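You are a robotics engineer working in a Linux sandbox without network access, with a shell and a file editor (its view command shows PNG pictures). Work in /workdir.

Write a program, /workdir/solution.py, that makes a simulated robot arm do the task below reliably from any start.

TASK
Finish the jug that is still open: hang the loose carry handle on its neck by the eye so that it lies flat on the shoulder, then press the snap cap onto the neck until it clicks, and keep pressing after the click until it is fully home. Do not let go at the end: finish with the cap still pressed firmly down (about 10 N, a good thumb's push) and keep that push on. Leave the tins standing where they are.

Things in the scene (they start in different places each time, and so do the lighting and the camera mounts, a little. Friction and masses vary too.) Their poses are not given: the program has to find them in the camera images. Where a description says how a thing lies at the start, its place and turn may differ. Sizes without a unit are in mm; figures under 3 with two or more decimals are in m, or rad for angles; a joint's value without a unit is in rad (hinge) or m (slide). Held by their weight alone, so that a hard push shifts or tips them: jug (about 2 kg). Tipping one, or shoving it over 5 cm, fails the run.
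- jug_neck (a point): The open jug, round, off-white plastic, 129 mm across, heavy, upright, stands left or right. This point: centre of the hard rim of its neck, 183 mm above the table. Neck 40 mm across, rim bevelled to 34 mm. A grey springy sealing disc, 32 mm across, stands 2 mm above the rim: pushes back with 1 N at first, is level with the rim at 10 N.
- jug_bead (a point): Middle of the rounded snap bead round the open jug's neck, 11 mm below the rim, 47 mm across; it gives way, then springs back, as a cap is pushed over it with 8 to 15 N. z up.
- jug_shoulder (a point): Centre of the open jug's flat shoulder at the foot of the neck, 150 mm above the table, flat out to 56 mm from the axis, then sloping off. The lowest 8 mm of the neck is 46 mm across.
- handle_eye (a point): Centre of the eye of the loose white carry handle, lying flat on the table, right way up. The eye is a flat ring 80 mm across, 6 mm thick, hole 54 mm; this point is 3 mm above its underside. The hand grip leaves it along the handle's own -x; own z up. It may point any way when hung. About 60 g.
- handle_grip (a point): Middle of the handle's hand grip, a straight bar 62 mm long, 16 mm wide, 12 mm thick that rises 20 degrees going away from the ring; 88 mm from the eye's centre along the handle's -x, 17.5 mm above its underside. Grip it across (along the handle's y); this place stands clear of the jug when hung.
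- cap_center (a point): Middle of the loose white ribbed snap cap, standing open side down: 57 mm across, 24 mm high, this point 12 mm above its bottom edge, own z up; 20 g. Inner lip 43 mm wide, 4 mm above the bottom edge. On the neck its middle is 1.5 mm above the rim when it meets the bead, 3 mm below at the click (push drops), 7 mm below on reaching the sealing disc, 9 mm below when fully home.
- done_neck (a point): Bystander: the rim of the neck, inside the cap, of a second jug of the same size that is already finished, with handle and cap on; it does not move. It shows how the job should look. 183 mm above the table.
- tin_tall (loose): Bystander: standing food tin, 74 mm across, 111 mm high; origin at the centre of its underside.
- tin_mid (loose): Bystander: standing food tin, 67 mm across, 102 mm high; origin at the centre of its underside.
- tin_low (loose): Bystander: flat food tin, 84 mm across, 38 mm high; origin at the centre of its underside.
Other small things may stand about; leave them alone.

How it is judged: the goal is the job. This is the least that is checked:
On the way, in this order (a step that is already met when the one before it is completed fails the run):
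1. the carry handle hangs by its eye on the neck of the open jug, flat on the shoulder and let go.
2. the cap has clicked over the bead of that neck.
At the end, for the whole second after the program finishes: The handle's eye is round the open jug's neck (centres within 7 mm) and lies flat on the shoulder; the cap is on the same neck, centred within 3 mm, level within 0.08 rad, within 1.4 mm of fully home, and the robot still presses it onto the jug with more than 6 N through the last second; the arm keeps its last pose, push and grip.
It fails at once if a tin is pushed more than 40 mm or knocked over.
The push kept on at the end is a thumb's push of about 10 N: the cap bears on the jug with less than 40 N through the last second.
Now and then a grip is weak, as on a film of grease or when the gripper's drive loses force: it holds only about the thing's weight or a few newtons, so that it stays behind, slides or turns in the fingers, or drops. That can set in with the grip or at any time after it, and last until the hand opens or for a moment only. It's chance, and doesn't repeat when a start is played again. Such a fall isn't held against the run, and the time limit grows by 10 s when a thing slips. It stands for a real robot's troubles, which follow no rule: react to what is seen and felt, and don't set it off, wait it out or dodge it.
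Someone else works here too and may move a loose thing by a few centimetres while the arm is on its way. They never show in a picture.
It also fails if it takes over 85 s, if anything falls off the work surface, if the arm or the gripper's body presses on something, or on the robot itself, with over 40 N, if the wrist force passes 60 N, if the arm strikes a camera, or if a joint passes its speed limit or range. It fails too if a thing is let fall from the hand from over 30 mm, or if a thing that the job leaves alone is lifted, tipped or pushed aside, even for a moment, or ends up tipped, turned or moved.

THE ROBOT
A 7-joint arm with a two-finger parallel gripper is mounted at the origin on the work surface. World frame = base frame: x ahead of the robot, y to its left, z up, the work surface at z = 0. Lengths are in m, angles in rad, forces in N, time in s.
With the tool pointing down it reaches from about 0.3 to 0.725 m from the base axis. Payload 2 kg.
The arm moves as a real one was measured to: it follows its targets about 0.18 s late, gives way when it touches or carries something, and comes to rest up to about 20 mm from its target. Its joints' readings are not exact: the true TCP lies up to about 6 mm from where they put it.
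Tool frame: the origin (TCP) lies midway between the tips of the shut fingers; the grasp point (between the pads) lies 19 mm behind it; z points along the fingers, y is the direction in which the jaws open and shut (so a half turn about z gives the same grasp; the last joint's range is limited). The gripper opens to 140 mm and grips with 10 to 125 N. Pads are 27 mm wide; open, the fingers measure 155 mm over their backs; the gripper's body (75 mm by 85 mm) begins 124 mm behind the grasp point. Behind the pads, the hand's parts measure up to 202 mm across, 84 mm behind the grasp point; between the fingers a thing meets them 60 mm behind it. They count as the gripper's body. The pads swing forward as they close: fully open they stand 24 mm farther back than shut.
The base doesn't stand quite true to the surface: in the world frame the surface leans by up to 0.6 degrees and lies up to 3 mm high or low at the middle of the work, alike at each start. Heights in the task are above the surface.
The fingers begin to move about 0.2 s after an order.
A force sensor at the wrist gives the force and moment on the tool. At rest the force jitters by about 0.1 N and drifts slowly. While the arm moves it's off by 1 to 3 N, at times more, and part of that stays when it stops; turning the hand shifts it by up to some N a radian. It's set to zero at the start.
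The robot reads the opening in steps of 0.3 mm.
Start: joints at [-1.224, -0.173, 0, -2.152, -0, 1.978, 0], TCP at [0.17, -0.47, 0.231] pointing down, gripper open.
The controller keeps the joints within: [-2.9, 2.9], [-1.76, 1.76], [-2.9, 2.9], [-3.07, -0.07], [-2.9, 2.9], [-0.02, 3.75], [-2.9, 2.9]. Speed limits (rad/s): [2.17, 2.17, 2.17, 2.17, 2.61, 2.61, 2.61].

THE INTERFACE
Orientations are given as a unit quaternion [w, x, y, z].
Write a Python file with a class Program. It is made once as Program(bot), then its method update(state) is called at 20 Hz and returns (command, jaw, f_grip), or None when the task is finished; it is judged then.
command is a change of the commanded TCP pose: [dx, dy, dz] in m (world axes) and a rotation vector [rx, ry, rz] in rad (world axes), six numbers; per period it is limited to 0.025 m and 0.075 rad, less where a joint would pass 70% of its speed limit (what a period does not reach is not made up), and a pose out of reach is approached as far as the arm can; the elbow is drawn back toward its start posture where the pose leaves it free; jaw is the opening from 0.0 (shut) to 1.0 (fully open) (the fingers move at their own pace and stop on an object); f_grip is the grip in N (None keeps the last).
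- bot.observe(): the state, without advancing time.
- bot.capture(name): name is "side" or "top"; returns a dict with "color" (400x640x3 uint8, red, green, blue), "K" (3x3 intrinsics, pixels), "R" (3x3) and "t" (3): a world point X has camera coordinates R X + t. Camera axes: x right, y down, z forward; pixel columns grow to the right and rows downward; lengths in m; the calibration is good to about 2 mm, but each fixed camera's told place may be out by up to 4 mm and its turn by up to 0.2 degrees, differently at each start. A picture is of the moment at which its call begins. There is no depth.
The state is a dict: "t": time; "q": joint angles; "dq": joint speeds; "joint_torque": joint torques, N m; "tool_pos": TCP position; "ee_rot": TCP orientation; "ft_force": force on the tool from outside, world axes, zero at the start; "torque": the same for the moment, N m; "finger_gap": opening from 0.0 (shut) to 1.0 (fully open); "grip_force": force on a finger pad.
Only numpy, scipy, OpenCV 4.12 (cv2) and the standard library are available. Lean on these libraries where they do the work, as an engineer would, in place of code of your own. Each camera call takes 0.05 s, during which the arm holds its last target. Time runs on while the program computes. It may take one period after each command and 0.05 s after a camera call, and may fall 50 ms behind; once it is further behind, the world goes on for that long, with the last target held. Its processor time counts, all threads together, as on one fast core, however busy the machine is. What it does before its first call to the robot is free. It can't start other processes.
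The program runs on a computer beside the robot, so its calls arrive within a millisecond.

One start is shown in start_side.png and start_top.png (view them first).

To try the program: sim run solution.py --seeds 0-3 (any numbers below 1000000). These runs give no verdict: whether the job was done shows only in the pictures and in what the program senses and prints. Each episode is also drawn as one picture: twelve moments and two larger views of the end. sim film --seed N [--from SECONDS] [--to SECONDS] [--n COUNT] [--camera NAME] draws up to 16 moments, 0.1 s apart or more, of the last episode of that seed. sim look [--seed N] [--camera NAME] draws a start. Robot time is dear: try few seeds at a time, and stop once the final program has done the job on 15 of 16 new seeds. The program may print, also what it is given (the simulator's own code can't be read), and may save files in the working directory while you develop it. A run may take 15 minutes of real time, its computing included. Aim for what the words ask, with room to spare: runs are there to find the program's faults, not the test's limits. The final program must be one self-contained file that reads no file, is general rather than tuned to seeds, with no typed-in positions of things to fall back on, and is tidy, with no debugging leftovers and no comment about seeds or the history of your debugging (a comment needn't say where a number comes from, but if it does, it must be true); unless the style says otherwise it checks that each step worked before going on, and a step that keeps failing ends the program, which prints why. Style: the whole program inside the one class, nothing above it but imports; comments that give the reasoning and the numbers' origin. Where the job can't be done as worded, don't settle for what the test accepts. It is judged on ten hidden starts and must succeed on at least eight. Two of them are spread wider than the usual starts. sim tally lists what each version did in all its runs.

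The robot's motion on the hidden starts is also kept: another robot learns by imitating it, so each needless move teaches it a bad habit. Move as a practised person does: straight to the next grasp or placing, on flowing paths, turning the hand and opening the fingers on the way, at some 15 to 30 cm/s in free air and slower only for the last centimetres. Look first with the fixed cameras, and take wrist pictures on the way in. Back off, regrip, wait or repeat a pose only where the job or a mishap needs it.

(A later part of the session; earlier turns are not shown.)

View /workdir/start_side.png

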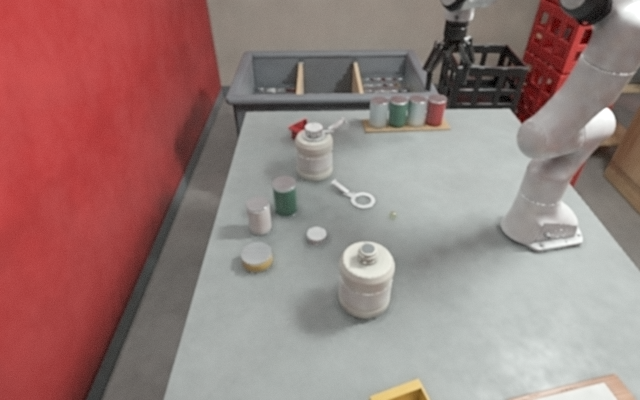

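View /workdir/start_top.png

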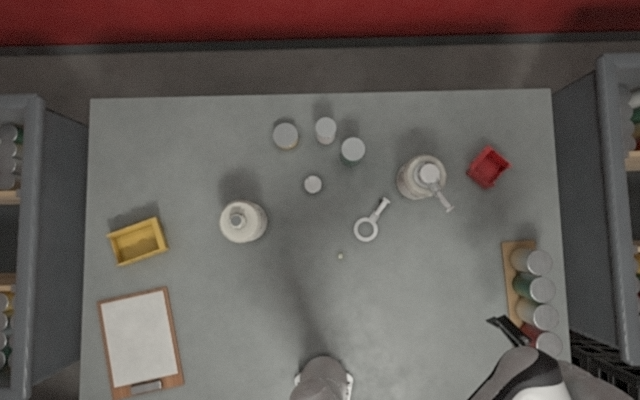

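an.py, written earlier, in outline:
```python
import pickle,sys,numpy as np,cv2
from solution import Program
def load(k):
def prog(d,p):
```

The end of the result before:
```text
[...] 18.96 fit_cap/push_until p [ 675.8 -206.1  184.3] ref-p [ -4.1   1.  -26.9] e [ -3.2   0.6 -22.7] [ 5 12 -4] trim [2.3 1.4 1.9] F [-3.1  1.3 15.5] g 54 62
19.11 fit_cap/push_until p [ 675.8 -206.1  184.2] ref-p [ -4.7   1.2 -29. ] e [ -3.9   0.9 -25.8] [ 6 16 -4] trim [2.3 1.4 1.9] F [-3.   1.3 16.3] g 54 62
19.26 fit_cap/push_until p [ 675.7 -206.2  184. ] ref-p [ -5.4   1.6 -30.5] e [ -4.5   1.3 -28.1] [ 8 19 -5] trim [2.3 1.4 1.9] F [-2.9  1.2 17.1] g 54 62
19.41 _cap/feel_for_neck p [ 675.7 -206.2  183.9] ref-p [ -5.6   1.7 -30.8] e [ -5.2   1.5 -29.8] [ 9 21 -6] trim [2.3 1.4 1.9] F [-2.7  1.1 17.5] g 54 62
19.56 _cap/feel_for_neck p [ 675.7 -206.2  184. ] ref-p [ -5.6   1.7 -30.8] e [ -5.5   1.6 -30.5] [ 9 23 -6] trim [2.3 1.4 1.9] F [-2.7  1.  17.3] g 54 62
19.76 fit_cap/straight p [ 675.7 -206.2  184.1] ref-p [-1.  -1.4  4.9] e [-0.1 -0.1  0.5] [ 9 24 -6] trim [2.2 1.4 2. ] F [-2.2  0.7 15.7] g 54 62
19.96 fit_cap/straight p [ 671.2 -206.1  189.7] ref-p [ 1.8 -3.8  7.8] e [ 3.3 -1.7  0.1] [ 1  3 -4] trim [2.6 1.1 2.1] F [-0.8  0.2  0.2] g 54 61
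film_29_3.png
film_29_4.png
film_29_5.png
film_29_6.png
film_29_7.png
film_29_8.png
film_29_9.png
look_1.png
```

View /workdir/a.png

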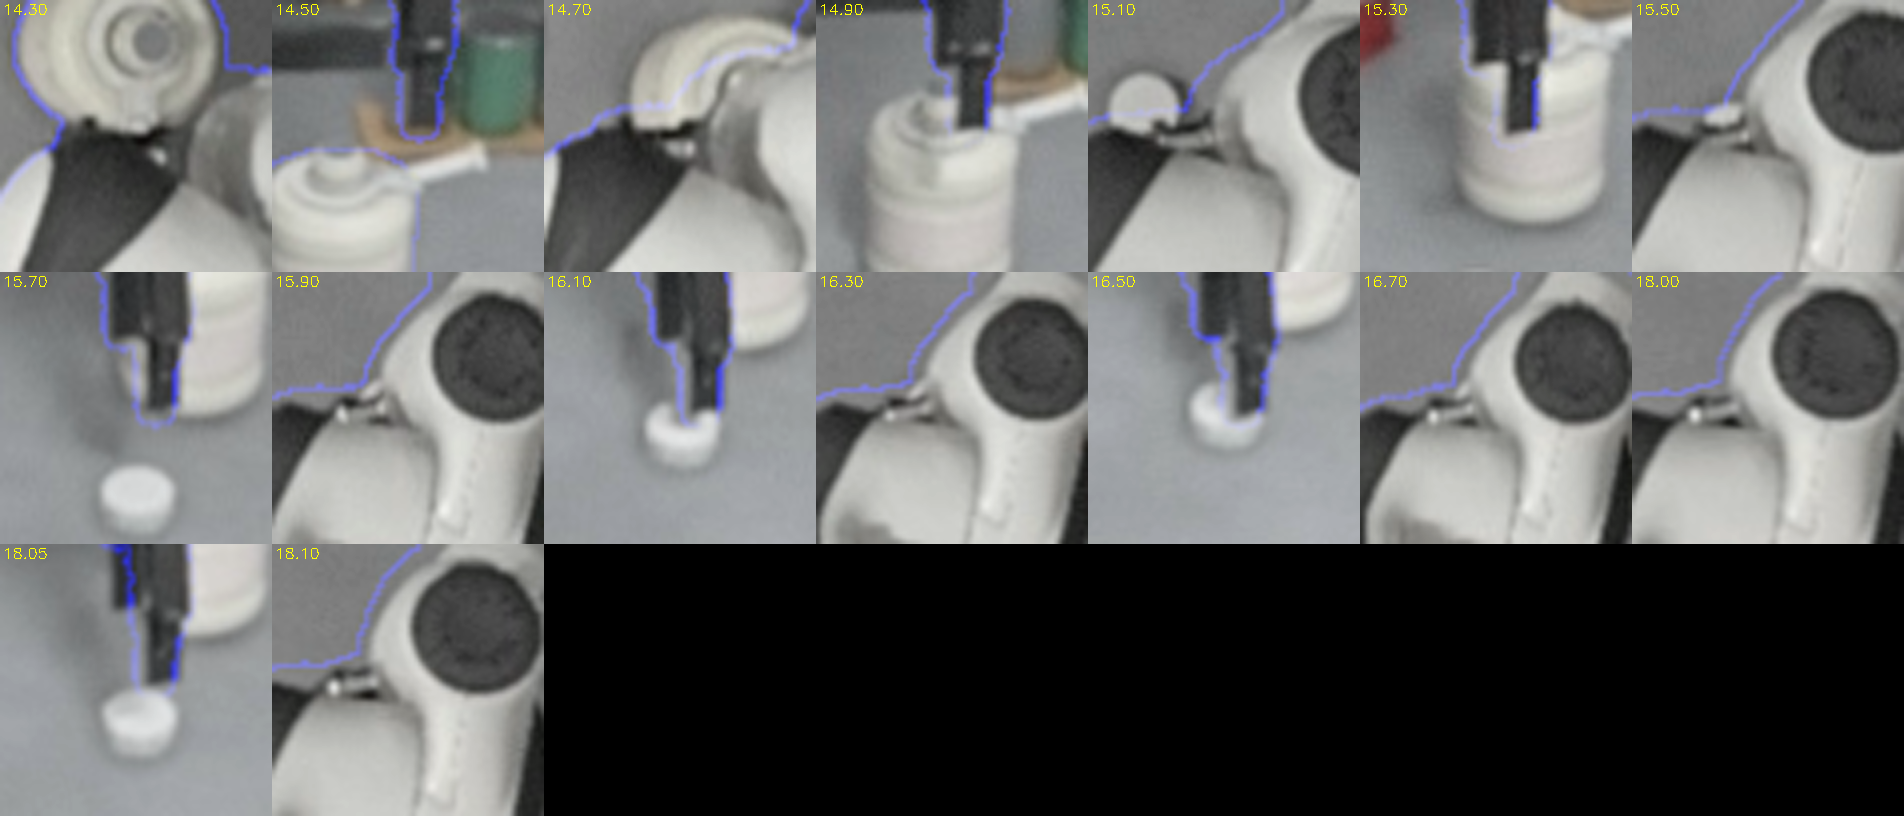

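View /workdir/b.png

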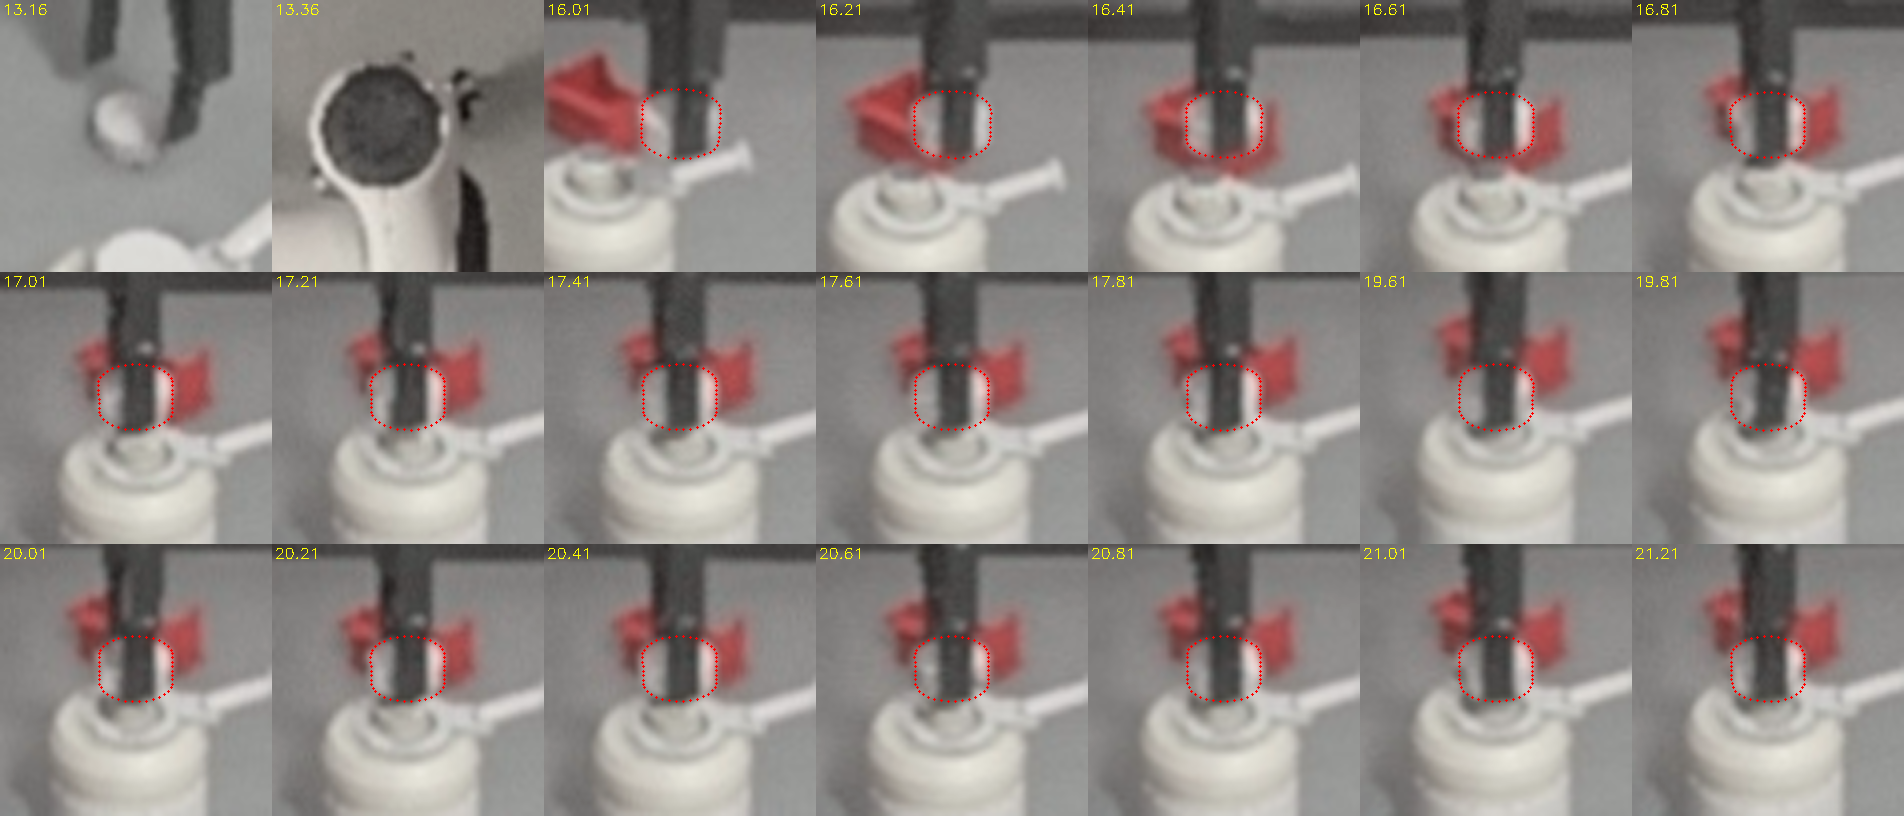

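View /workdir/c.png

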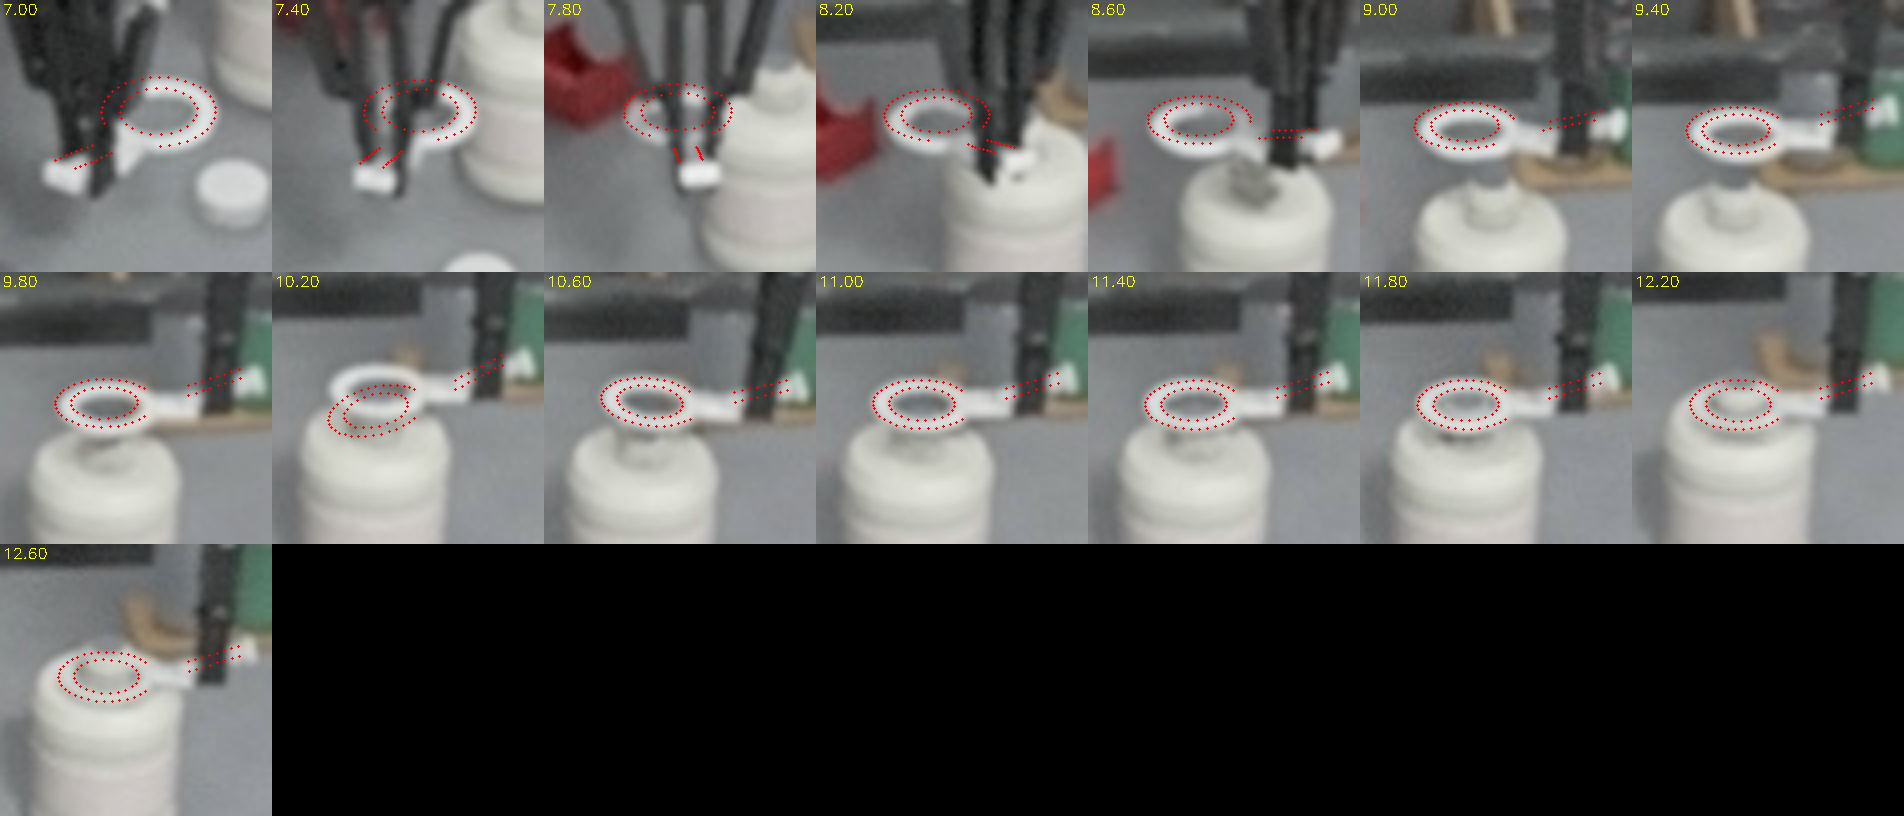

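```bash
cd /workdir; cat > st.py <<'E'
import glob,os,sys
from an import *
for f in sorted(glob.glob('data/r_*.pkl'),key=os.path.getmtime)[-int(sys.argv[1]):]:
    k=f[7:-4]
    try:d=load(k)
    except Exception:continue
    L=[l for l in d['L'] if l['ph']=='fit_cap/push_until']
    if not L:continue
    z=np.array([l['st']['tool_pos'][2] for l in L]);t=np.array([l['st']['t'] for l in L]);i=np.argmin(np.diff(z)*(np.diff(t)<.2));st=L[i-2]['st']
    P=prog(d,(0,st,0));pos,turn=P.hand();e=pos+turn@d['held'][0]-d['neck']
    H=[l for l in d['L'] if l['ph']=='hang_handle/let_go'][0];T=[x for x in d['tr'] if x[0]<=H['st']['t']];h=T[-1][3][0];p2,t2=prog(d,(0,H['st'],0)).hand()
    print(k,'cap err',e[:2]*1000,'F',st['ft_force']-L[i]['zero'][:3],'eye h',((p2+t2@h)[2]-.15)*1000//.1/10,'bias',d['bias'][:2]*1000,'top share %.2f'%np.mean([x[2] for x in T if x[1]=='top'][-4:]),'gap neck',(d['shift']['side','neck']-d['shift']['top','neck'])[:2]*1000,'table',(d['shift']['side','table']-d['shift']['top','table'])[:2]*1000,'yaw %.1f'%d['neck_yaw'])
    W=np.array([np.r_[l['st']['ft_force'],l['st']['torque']]-l['zero'] for l in d['L'] if l['ph'].startswith('fit_cap/') and l['st']['t']>=t[0] and l['st']['ft_force'][2]-l['zero'][2]>3]);o=np.zeros(len(W))
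    x=np.linalg.lstsq(np.r_[np.c_[W[:,1],o,W[:,2]],np.c_[-W[:,0],-W[:,2],o]],np.r_[W[:,3],W[:,4]],rcond=None)[0];print('      lever',x*1000)
E
python3 st.py 12; python3 an.py 487_-291 tr | head -40
```

```text
575_-372 cap err [-1.8  1.4] F [-3.5  2.3 12.2] eye h 2.3 bias [ 0.5 12.6] top share 0.59 gap neck [ 3.2 -1.4] table [ 1.5 -5.6] yaw -0.0
      lever [299.7  -9.4  12.9]
461_361 cap err [0.1 1.4] F [-3.4 -1.3 11.8] eye h 1.2 bias [0.6 2. ] top share 0.67 gap neck [-8.3 -3.2] table [-5.3 -1.6] yaw 2.8
      lever [318.8  -8.5  -4.2]
544_362 cap err [1.3 1.3] F [-2.9 -1.5 13.2] eye h 2.7 bias [0.5 3.5] top share 0.72 gap neck [0.8 1.9] table [1.6 3. ] yaw -0.1
      lever [281.1 -13.6  -4.3]
537_-219 cap err [-0.8  1.5] F [-3.6  1.7 13.9] eye h 0.9 bias [0.2 2.9] top share 0.73 gap neck [-2.9  1. ] table [-1.4 -1.3] yaw -0.1
      lever [349.6  -2.7  -1.6]
483_364 cap err [-0.1  2.2] F [-3.  -1.4 12.6] eye h 1.6 bias [-0.3 -1.1] top share 0.76 gap neck [1.7 0.3] table [1.2 0.6] yaw -0.3
      lever [318.3  -6.7  -3.7]
527_402 cap err [0.1 1.6] F [-3.  -1.7 13.5] eye h -0.5 bias [0.4 1.5] top share 0.76 gap neck [ 0.7 -1.2] table [2.7 3.4] yaw -0.2
      lever [326.   -8.1  -0.4]
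434_-332 cap err [-0.5  0.3] F [-3.2  2.  12.5] eye h -1.0 bias [0.6 4.2] top share 0.76 gap neck [3.  0.5] table [2.2 0.4] yaw -3.3
      lever [331.8   4.7  12. ]
674_-206 cap err [-0.2 -8.7] F [-3.1  0.2 12.4] eye h 3.1 bias [ 0.1 -0.4] top share 0.18 gap neck [-3.6 14.2] table [-1.6  5.8] yaw -2.9
      lever [176.4 -30.4   0. ]
412_416 cap err [0.  0.9] F [-2.5 -2.5 12.5] eye h 2.3 bias [-2.1 -4.4] top share 0.82 gap neck [-3.9 -6.5] table [-2.7 -5. ] yaw 2.7
      lever [256.7 -22.2 -16.9]
556_194 cap err [0.1 1.7] F [-4.2 -0.8 12.1] eye h 0.6 bias [0.4 3.2] top share 0.50 gap neck [-1.4  4.1] table [-1.4  4.9] yaw -0.1
      lever [326.3  -5.2  -7.8]
6.00 top 0.22 [88.2  0.  -5.5] -0.000 [ 3.1  7.   2.3  5.  22.4  5. ]
6.20 side 0.54 [90.2 -2.6 -5. ] 0.005 [ 1.7  1.7  2.1  5.  19.2  5. ]
6.40 top 0.22 [90.2 -2.6 -5. ] 0.005 [ 1.9  1.8  2.4  5.  21.7  5. ]
6.60 side 0.55 [90.6 -2.4 -4.5] 0.005 [ 1.8  1.7  2.1  4.9 17.4  5. ]
6.80 top 0.23 [90.6 -2.4 -4.5] 0.005 [ 2.   1.8  2.4  4.9 20.1  5. ]
7.00 side 0.47 [90.5 -2.3 -4.9] 0.008 [ 2.   1.5  2.   4.9 17.   5. ]
7.20 top 0.15 [90.5 -2.3 -4.9] 0.008 [ 2.2  1.7  2.3  4.9 19.8  5. ]
7.40 side 0.32 [90.6 -2.  -5.3] 0.009 [ 2.2  1.1  1.9  4.9 19.1  5. ]
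7.60 top 0.02 [90.6 -2.  -5.3] 0.009 [ 2.3  1.3  2.2  4.9 21.5  5. ]
7.80 side 0.12 [90.6 -2.  -5.3] 0.009 [ 2.4  1.5  2.5  4.9 23.7  5. ]
8.00 top 0.00 [90.6 -2.  -5.3] 0.009 [ 2.5  1.7  2.7  4.9 25.8  5. ]
8.20 side 0.33 [88.8 -3.2 -6.3] 0.023 [ 1.9  1.   1.4  4.9 17.8  5. ]
8.40 top 0.03 [88.8 -3.2 -6.3] 0.023 [ 2.   1.2  1.8  4.9 20.4  5. ]
8.60 side 0.77 [88.3 -3.  -7.7] 0.035 [ 1.4  1.3  1.1  4.8 15.3  5. ]
8.80 top 0.16 [88.3 -3.  -7.7] 0.035 [ 1.6  1.5  1.6  4.8 18.2  5. ]
9.00 side 0.90 [86.9 -2.8 -8.1] 0.039 [ 1.   1.6  1.1  4.7 12.8  5. ]
9.20 top 0.41 [86.1 -1.7 -7.8] 0.040 [ 0.9  1.3  1.5  4.7 16.1  5. ]
9.40 side 0.86 [85.9 -1.6 -7.5] 0.038 [ 0.7  1.4  1.   4.6 11.1  5. ]
9.60 top 0.45 [85.8 -0.8 -7.4] 0.039 [ 0.7  0.9  1.5  4.5 14.8  5. ]
9.80 side 0.88 [85.4 -0.7 -7.9] 0.038 [ 0.7  1.2  0.9  4.4 11.   4.9]
10.00 top 0.80 [ 82.9   1.3 -29. ] 0.230 [ 0.7  1.   3.5  4.4 41.4  4.9]
10.20 side 0.93 [83.1  1.5 -8.3] 0.020 [ 0.8  1.1  1.   4.3 13.4  4.9]
10.40 top 0.68 [82.6  3.6 -8.1] 0.023 [ 0.6  0.8  1.4  4.3 16.4  4.9]
10.60 side 0.93 [82.5  3.6 -7.2] 0.018 [ 0.6  1.1  0.9  4.2 11.3  4.9]
10.80 top 0.67 [81.9  6.2 -7.2] 0.022 [ 0.6  0.7  1.4  4.2 14.8  4.9]
11.00 side 0.93 [82.   6.2 -7.1] 0.023 [ 0.6  1.   0.9  4.2 10.8  4.9]
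11.20 top 0.79 [82.   7.4 -7.1] 0.025 [ 0.5  0.7  1.4  4.1 14.5  4.8]
11.40 side 0.93 [81.9  7.4 -6.1] 0.018 [ 0.6  1.   0.9  4.1 10.5  4.8]
11.60 top 0.77 [81.7  7.5 -6.2] 0.019 [ 0.5  0.7  1.4  4.1 14.2  4.8]
11.80 side 0.93 [82.   7.5 -5.8] 0.017 [ 0.6  0.9  0.9  4.  10.8  4.8]
12.00 top 0.84 [82.   8.2 -5.9] 0.018 [ 0.4  0.6  1.3  4.  14.4  4.8]
12.20 side 0.83 [82.2  8.3 -5.4] 0.013 [ 0.6  0.9  0.9  3.9 10.4  4.8]
12.40 top 0.69 [81.9  8.6 -5.6] 0.015 [ 0.5  0.7  1.4  3.9 14.2  4.8]
12.60 side 0.60 [81.8  8.5 -5.7] 0.019 [ 0.7  1.   1.   3.9 11.6  4.8]
```

```bash
cd /workdir; cat > v7.py <<'E'
from an import *
out=[]
for k in('674_-206','575_-372','537_-219','434_-332','487_-291','556_194'):
    d=load(k);p=d['pics'][1];P=prog(d,p);v=P.picture('side','table')
    u=P.project(v,d['neck']+[0,0,.14])
    im=cv2.resize(cv2.getRectSubPix(np.ascontiguousarray(p[2]['color'][:,:,::-1]),(60,60),tuple(u.tolist())),None,fx=10,fy=10,interpolation=cv2.INTER_CUBIC);im=np.clip(im*(230/np.percentile(im,99)),0,255).astype(np.uint8)
    for o,c in((P.disc_outline,(0,0,255)),(P.circle(.056,.15,count=60),(255,0,0)),(P.circle(.0645,.135,count=60),(0,160,0))):
        for w in P.project(v,o[:,:3]+d['neck']):cv2.circle(im,tuple(np.round((w-u+30)*10-.5).astype(int).tolist()),2,c,-1)
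    out.append(im)
cv2.imwrite('a.png',np.vstack([np.hstack(out[:3]),np.hstack(out[3:])]))
E
python3 v7.py
```

View /workdir/a.png

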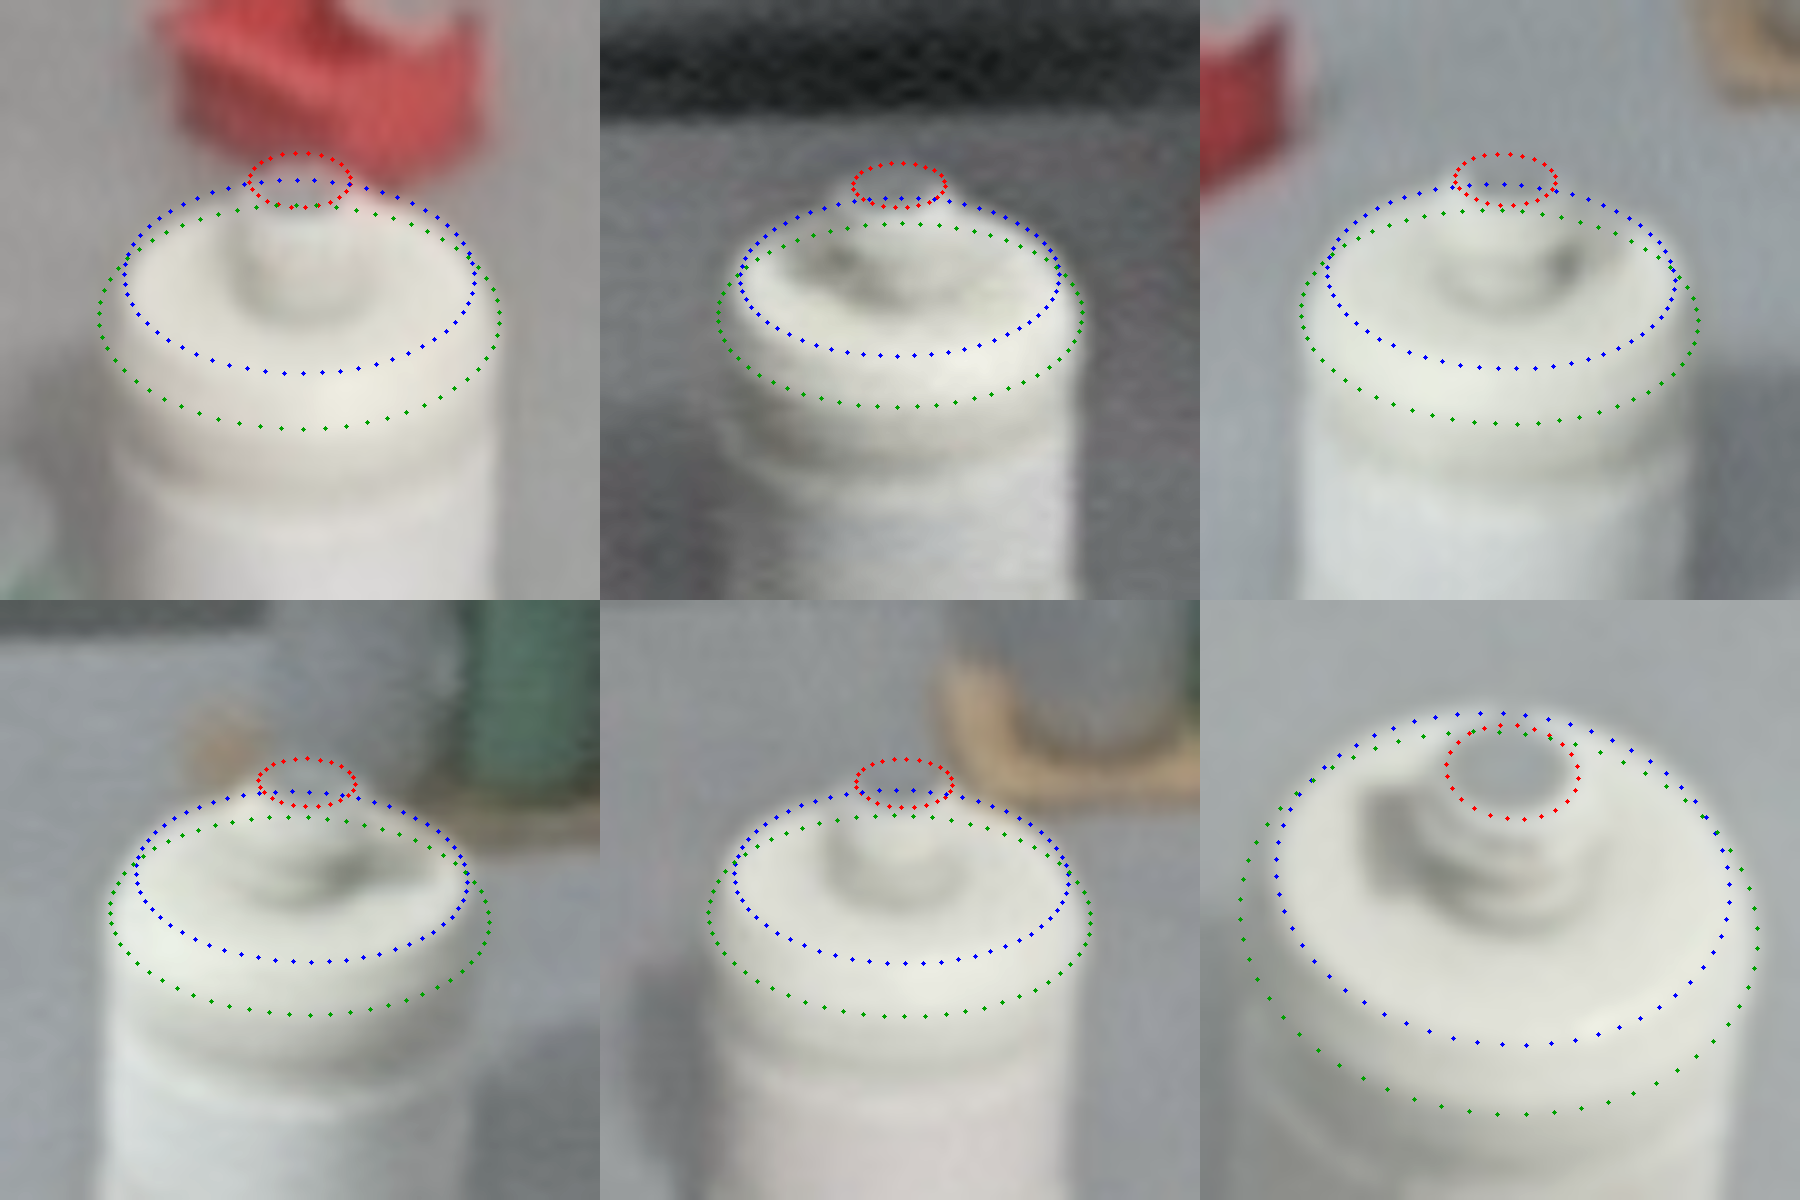

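```bash
cd /workdir; python3 an.py 674_-206 7.8 10.2 2;python3 an.py 674_-206 20 23.4 2; python3 an.py 674_-206 tr | sed -n 20,28p; python3 an.py 674_-206 pic 8 11 a.png M
```

View /workdir/a.png

```text
7.81 hang_handle/lower p [ 589.7 -221.2  225. ] ref-p [  2.   -1.4 -13. ] e [ 1.6 -1.  -0.3] [ -4 -11   0] trim [ 1.3 -0.2  0.5] F [ 0.5 -0.2  0.2] g 14 49
7.96 hang_handle/lower p [ 591.3 -222.3  213.8] ref-p [ 0.2 -0.4 -9.8] e [ 0.2 -0.2  2.1] [ -3 -11   7] trim [ 1.3 -0.3  0.7] F [ 0.2  0.1 -0.1] g 14 49
8.11 hang_handle/lower p [ 590.9 -222.9  204.8] ref-p [ 0.6  0.1 -8.8] e [0.7 0.2 2. ] [ -3 -10   7] trim [ 1.4 -0.3  1. ] F [-0.4 -0.  -0. ] g 14 49
8.21 hang_handle/lower p [ 590.2 -223.   199.6] ref-p [  1.3   0.2 -11.4] e [1.3 0.3 1.4] [-2 -9  7] trim [ 1.5 -0.2  1.2] F [ 0.3 -0.2  0.2] g 14 49
8.36 hang_handle/lower p [ 589.6 -223.1  191.8] ref-p [  1.9   0.3 -10.4] e [1.9 0.3 0.4] [-1 -7  8] trim [ 1.8 -0.2  1.2] F [-0.4  0.1  0.1] g 14 49
8.51 _handle/push_until p [ 590.  -223.8  186.9] ref-p [ 1.3  1.1 -8.5] e [ 1.5  1.  -2.8] [ 0 -3  8] trim [ 1.9 -0.2  1.2] F [-2.9  0.4  6.9] g 14 50
8.61 _handle/push_until p [ 591.5 -225.   186.4] ref-p [-0.4  2.2 -8.7] e [-0.1  2.2 -5.5] [2 2 8] trim [ 1.9 -0.2  1.2] F [-0.5 -0.9  2.6] g 14 50
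8.71 _handle/push_until p [ 591.9 -226.3  184.5] ref-p [-0.9  3.4 -7.7] e [-0.6  3.5 -5.4] [ 4  4 10] trim [ 1.9 -0.2  1.2] F [-0.9  0.1  3.9] g 14 50
8.81 _handle/push_until p [ 591.6 -226.5  182.6] ref-p [-0.6  3.4 -7.7] e [-0.4  3.6 -4.9] [ 4  4 10] trim [ 1.9 -0.2  1.2] F [ 0.3 -1.   1.1] g 14 49
8.91 _handle/push_until p [ 591.5 -226.8  179.7] ref-p [-0.5  3.6 -6.1] e [-0.4  3.8 -3.5] [ 4  3 10] trim [ 1.9 -0.2  1.2] F [-0.3 -0.6  3.8] g 14 50
9.01 _handle/push_until p [ 592.5 -227.3  179. ] ref-p [-1.6  3.9 -6.6] e [-1.5  4.2 -4.2] [ 5  6 10] trim [ 1.9 -0.2  1.2] F [-0.1 -1.3  2.3] g 14 50
9.11 _handle/push_until p [ 592.6 -228.1  178. ] ref-p [-1.7  4.4 -7.2] e [-1.6  4.8 -4.5] [ 6  7 11] trim [ 1.9 -0.2  1.2] F [-0.1 -2.   1.6] g 14 49
9.21 _handle/push_until p [ 592.3 -228.7  175.8] ref-p [-1.3  4.9 -6.9] e [-1.3  5.3 -3.7] [ 6  6 12] trim [ 1.9 -0.2  1.2] F [ 0.3 -1.5  1.3] g 14 49
9.31 _handle/push_until p [ 591.6 -228.8  172.5] ref-p [-0.7  4.7 -5.9] e [-0.7  5.1 -2.1] [ 5  3 13] trim [ 1.9 -0.2  1.2] F [-0.1 -1.1  0. ] g 14 49
9.41 _handle/push_until p [ 590.3 -227.2  168.6] ref-p [ 0.7  3.1 -4.4] e [ 0.7  3.3 -0.1] [ 3 -2 10] trim [ 1.9 -0.2  1.2] F [-0.3 -0.  -0.2] g 14 49
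9.51 _handle/push_until p [ 590.6 -226.8  165.6] ref-p [ 0.3  2.5 -3.8] e [0.3 2.8 0.7] [ 3 -2  9] trim [ 1.9 -0.2  1.2] F [-0.2 -1.1  0.3] g 14 49
9.61 _handle/push_until p [ 590.6 -226.9  163.5] ref-p [ 0.2  2.5 -3.2] e [0.4 2.7 0.5] [ 3 -3  9] trim [ 1.9 -0.2  1.2] F [-1.7 -0.3  3.2] g 14 50
9.71 hang_handle/let_go p [ 590.7 -227.   163.4] ref-p [0. 0. 0.] e [0. 0. 0.] [ 4 -2  9] trim [ 1.9 -0.2  1.2] F [-1.7 -0.2  3.9] g 14 50
9.81 hang_handle/let_go p [ 590.6 -227.1  163.4] ref-p [0.  0.1 0. ] e [0.  0.1 0. ] [ 4 -2  8] trim [ 1.9 -0.1  1.2] F [-1.4  0.1  3.9] g 14 50
9.91 hang_handle/let_go p [ 590.6 -227.3  163.6] ref-p [ 0.1  0.3 -0.2] e [ 0.1  0.3 -0.2] [ 3 -2  6] trim [ 1.9 -0.1  1.2] F [ 0.1 -0.1  2.6] g 14 50
10.01 k_cap/grasp/travel p [ 590.4 -227.7  163.6] ref-p [0.2 0.7 2.6] e [ 0.2  0.7 -0.2] [ 1 -1  5] trim [2.  0.  1.2] F [-0.2  0.   1.1] g 36 0
10.11 k_cap/grasp/travel p [ 590.3 -228.   163.6] ref-p [ 0.3  1.  13.3] e [0.3 1.  1.4] [ 1 -1  4] trim [2.  0.2 1.3] F [-0.1 -0.2  0.9] g 50 0
20.01 fit_cap/straight p [ 670.3 -206.7  191.7] ref-p [ 2.3 -3.8  7.5] e [ 3.8 -1.7 -0.1] [-2 -2 -3] trim [3.  1.  2.1] F [0.2 0.1 0.2] g 54 61
20.16 fit_cap/lower p [ 670.1 -209.4  198. ] ref-p [ 2.4 -1.2 -0.2] e [ 3.1 -0.3 -1.3] [-4 -9  1] trim [3.6 0.9 1.9] F [ 0.6 -0.   0.1] g 54 61
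20.31 fit_cap/lower p [ 670.7 -210.7  200.7] ref-p [ 1.6  0.  -6. ] e [ 1.9  0.3 -3.2] [-3 -8  2] trim [4.  0.9 1.4] F [-0.2 -0.1 -0. ] g 54 61
20.41 fit_cap/lower p [ 670.3 -210.2  199.7] ref-p [ 1.9 -0.5 -6. ] e [ 2.1 -0.4 -3.3] [-4 -9  2] trim [4.3 0.9 0.8] F [-0.1  0.5  0.3] g 54 61
20.56 fit_cap/lower p [ 671.6 -209.4  196. ] ref-p [ 0.6 -1.3 -5.7] e [ 0.7 -1.3 -1.6] [-4 -6  0] trim [4.5 0.7 0.5] F [-0.4 -0.  -0.4] g 54 61
20.71 fit_cap/lower p [ 672.3 -209.4  192.6] ref-p [-0.1 -1.4 -6.2] e [-0.1 -1.3 -1.4] [-3 -3  0] trim [4.5 0.4 0.2] F [-0.1  0.1  0. ] g 54 61
20.81 fit_cap/lower p [ 672.4 -209.6  189.7] ref-p [-0.3 -1.2 -6.7] e [-0.3 -1.2 -1. ] [-3 -2  0] trim [4.5 0.2 0. ] F [-0.2  0.2 -0. ] g 54 61
20.96 fit_cap/lower p [ 672.3 -210.   185. ] ref-p [-0.  -0.7 -4.9] e [-0.1 -0.8 -0.2] [-2 -2  0] trim [ 4.5  0.1 -0.1] F [-0.3 -0.4 -0.2] g 54 61
21.11 fit_cap/lower p [ 673.  -211.   182.4] ref-p [-0.7  0.3 -4.7] e [-0.8  0.3 -1.1] [1 1 0] trim [ 4.4  0.1 -0.2] F [-0.2 -0.5  1.2] g 54 61
21.21 fit_cap/lower p [ 673.5 -211.6  181.6] ref-p [-1.2  0.9 -6.2] e [-1.2  0.9 -2.3] [1 3 1] trim [ 4.2  0.2 -0.5] F [-0.1 -0.7  1.1] g 54 61
21.36 fit_cap/push_until p [ 674.1 -212.5  180.4] ref-p [-1.9  1.6 -7.5] e [-1.9  1.8 -3.9] [2 6 2] trim [ 4.2  0.2 -0.5] F [-0.4 -1.1  2.3] g 54 61
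21.46 fit_cap/push_until p [ 674.5 -213.2  179.2] ref-p [-2.3  2.1 -8.8] e [-2.2  2.4 -4.5] [3 7 3] trim [ 4.2  0.2 -0.5] F [-0.2 -1.4  1.7] g 54 61
21.56 fit_cap/push_until p [ 674.4 -213.5  175.9] ref-p [-2.3  2.3 -8. ] e [-2.2  2.6 -3.4] [2 7 3] trim [ 4.2  0.2 -0.5] F [-0.5 -1.4  1.5] g 54 61
21.66 fit_cap/push_until p [ 674.8 -214.7  174.4] ref-p [-2.8  3.3 -9.1] e [-2.6  3.6 -4.4] [5 7 3] trim [ 4.2  0.2 -0.5] F [-0.7 -0.9  4.3] g 54 61
21.76 fit_cap/push_until p [ 674.8 -214.8  174.3] ref-p [ -3.    3.3 -11.4] e [-2.7  3.5 -6.7] [4 8 3] trim [ 4.2  0.2 -0.5] F [-1.2 -0.8  5.8] g 54 61
21.86 fit_cap/push_until p [ 674.9 -214.8  174.2] ref-p [ -3.3   3.2 -13.8] e [-2.9  3.4 -9. ] [4 8 3] trim [ 4.2  0.2 -0.5] F [-1.6 -0.8  7.3] g 54 61
21.96 fit_cap/push_until p [ 675.  -214.9  173.9] ref-p [ -3.6   3.1 -16.1] e [ -3.2   3.3 -11.3] [4 8 3] trim [ 4.2  0.2 -0.5] F [-2.  -0.6  9. ] g 54 61
22.06 fit_cap/push_until p [ 675.1 -214.9  173.6] ref-p [ -4.1   3.1 -18.2] e [ -3.5   3.2 -13.5] [4 9 3] trim [ 4.2  0.2 -0.5] F [-2.3 -0.4 10.6] g 54 62
22.16 fit_cap/push_until p [ 675.1 -214.9  173.2] ref-p [ -4.5   3.1 -20.3] e [ -3.9   3.2 -15.6] [4 9 4] trim [ 4.2  0.2 -0.5] F [-2.7 -0.2 11.8] g 54 62
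22.26 fit_cap/push_until p [ 675.2 -215.   172.5] ref-p [ -5.    3.1 -22.1] e [ -4.2   3.2 -17.4] [ 4 10  4] trim [ 4.2  0.2 -0.5] F [-3.1  0.2 12.4] g 54 62
22.36 fit_cap/push_until p [ 675.1 -215.   170.8] ref-p [ -5.3   3.1 -22.9] e [ -4.5   3.2 -18.2] [ 4 10  4] trim [ 4.2  0.2 -0.5] F [-1.6 -0.5  8.3] g 54 61
22.46 fit_cap/push_until p [ 675.9 -215.4  164.9] ref-p [ -6.1   3.4 -19.5] e [ -5.7   3.6 -14.8] [ 6 14  3] trim [ 4.2  0.2 -0.5] F [-0.8 -0.9  9.2] g 54 61
22.56 fit_cap/push_until p [ 676.1 -215.3  164.3] ref-p [ -6.7   3.3 -21.1] e [ -6.2   3.4 -16.6] [ 6 15  3] trim [ 4.2  0.2 -0.5] F [-1.8 -0.5 14.1] g 54 62
22.66 fit_cap/push_until p [ 676.1 -215.3  164.2] ref-p [ -7.    3.2 -23.5] e [ -6.4   3.3 -18.9] [ 5 15  3] trim [ 4.2  0.2 -0.5] F [-2.5 -0.3 13.9] g 54 62
22.76 fit_cap/push_until p [ 676.1 -215.3  164.1] ref-p [ -7.4   3.2 -25.5] e [ -6.7   3.3 -21.3] [ 5 16  3] trim [ 4.2  0.2 -0.5] F [-2.6 -0.2 15.4] g 54 62
22.86 fit_cap/push_until p [ 676.1 -215.3  164.1] ref-p [ -7.8   3.2 -27. ] e [ -7.1   3.2 -23.5] [ 5 17  3] trim [ 4.2  0.2 -0.5] F [-2.7 -0.1 16.1] g 54 62
22.96 fit_cap/push_until p [ 676.1 -215.3  164.1] ref-p [ -8.2   3.2 -28.2] e [ -7.5   3.2 -25.3] [ 5 18  3] trim [ 4.2  0.2 -0.5] F [-2.7  0.  16.6] g 54 62
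23.06 fit_cap/push_until p [ 676.1 -215.3  164.1] ref-p [ -8.7   3.1 -29.1] e [ -7.9   3.2 -26.8] [ 5 20  3] trim [ 4.2  0.2 -0.5] F [-2.8 -0.2 17.4] g 54 62
23.16 fit_cap/hold p [ 676.1 -215.3  164.1] ref-p [ -9.1   3.1 -28.2] e [ -8.3   3.2 -28.1] [ 6 21  4] trim [ 4.2  0.2 -0.5] F [-2.7 -0.1 17.5] g 54 62
23.26 fit_cap/hold p [ 676.1 -215.3  164.1] ref-p [ -9.5   3.1 -25.8] e [ -8.7   3.2 -28.3] [ 6 23  4] trim [ 4.2  0.2 -0.5] F [-2.3 -0.1 17. ] g 54 62
23.36 fit_cap/hold p [ 676.1 -215.4  164.2] ref-p [ -9.8   3.1 -23.8] e [ -9.1   3.2 -27.2] [ 6 24  4] trim [ 4.2  0.2 -0.5] F [-1.8 -0.2 15.1] g 54 62
8.21 side 0.92 [-84.6   0.4 -10. ] 0.020 [ 0.7  1.9  1.3  4.2 11.6  4.2]
8.41 top 0.17 [-84.6   0.4 -10. ] 0.020 [ 1.   2.   1.7  4.2 15.3  4.2]
16.01 side 0.79 [ 0.9  0.4 -6.6] -0.002 [ 0.6  0.3  1.   0.  28.   0. ]
16.21 side 0.81 [ 0.2  0.4 -6.7] -0.003 [ 0.5  0.3  0.7  0.  26.4  0. ]
16.41 side 0.85 [-0.   0.4 -7. ] -0.004 [ 0.5  0.3  0.7  0.  24.6  0. ]
16.61 side 0.86 [ 0.   0.4 -7.3] -0.005 [ 0.5  0.3  0.6  0.  22.7  0. ]
16.81 side 0.81 [-0.1  0.4 -7.2] -0.005 [ 0.5  0.3  0.6  0.  21.8  0. ]
17.01 side 0.76 [ 0.   0.4 -7.2] -0.004 [ 0.5  0.3  0.7  0.  21.   0. ]
17.21 side 0.65 [ 0.1  0.4 -7.1] -0.006 [ 0.5  0.3  0.7  0.  20.7  0. ]
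```

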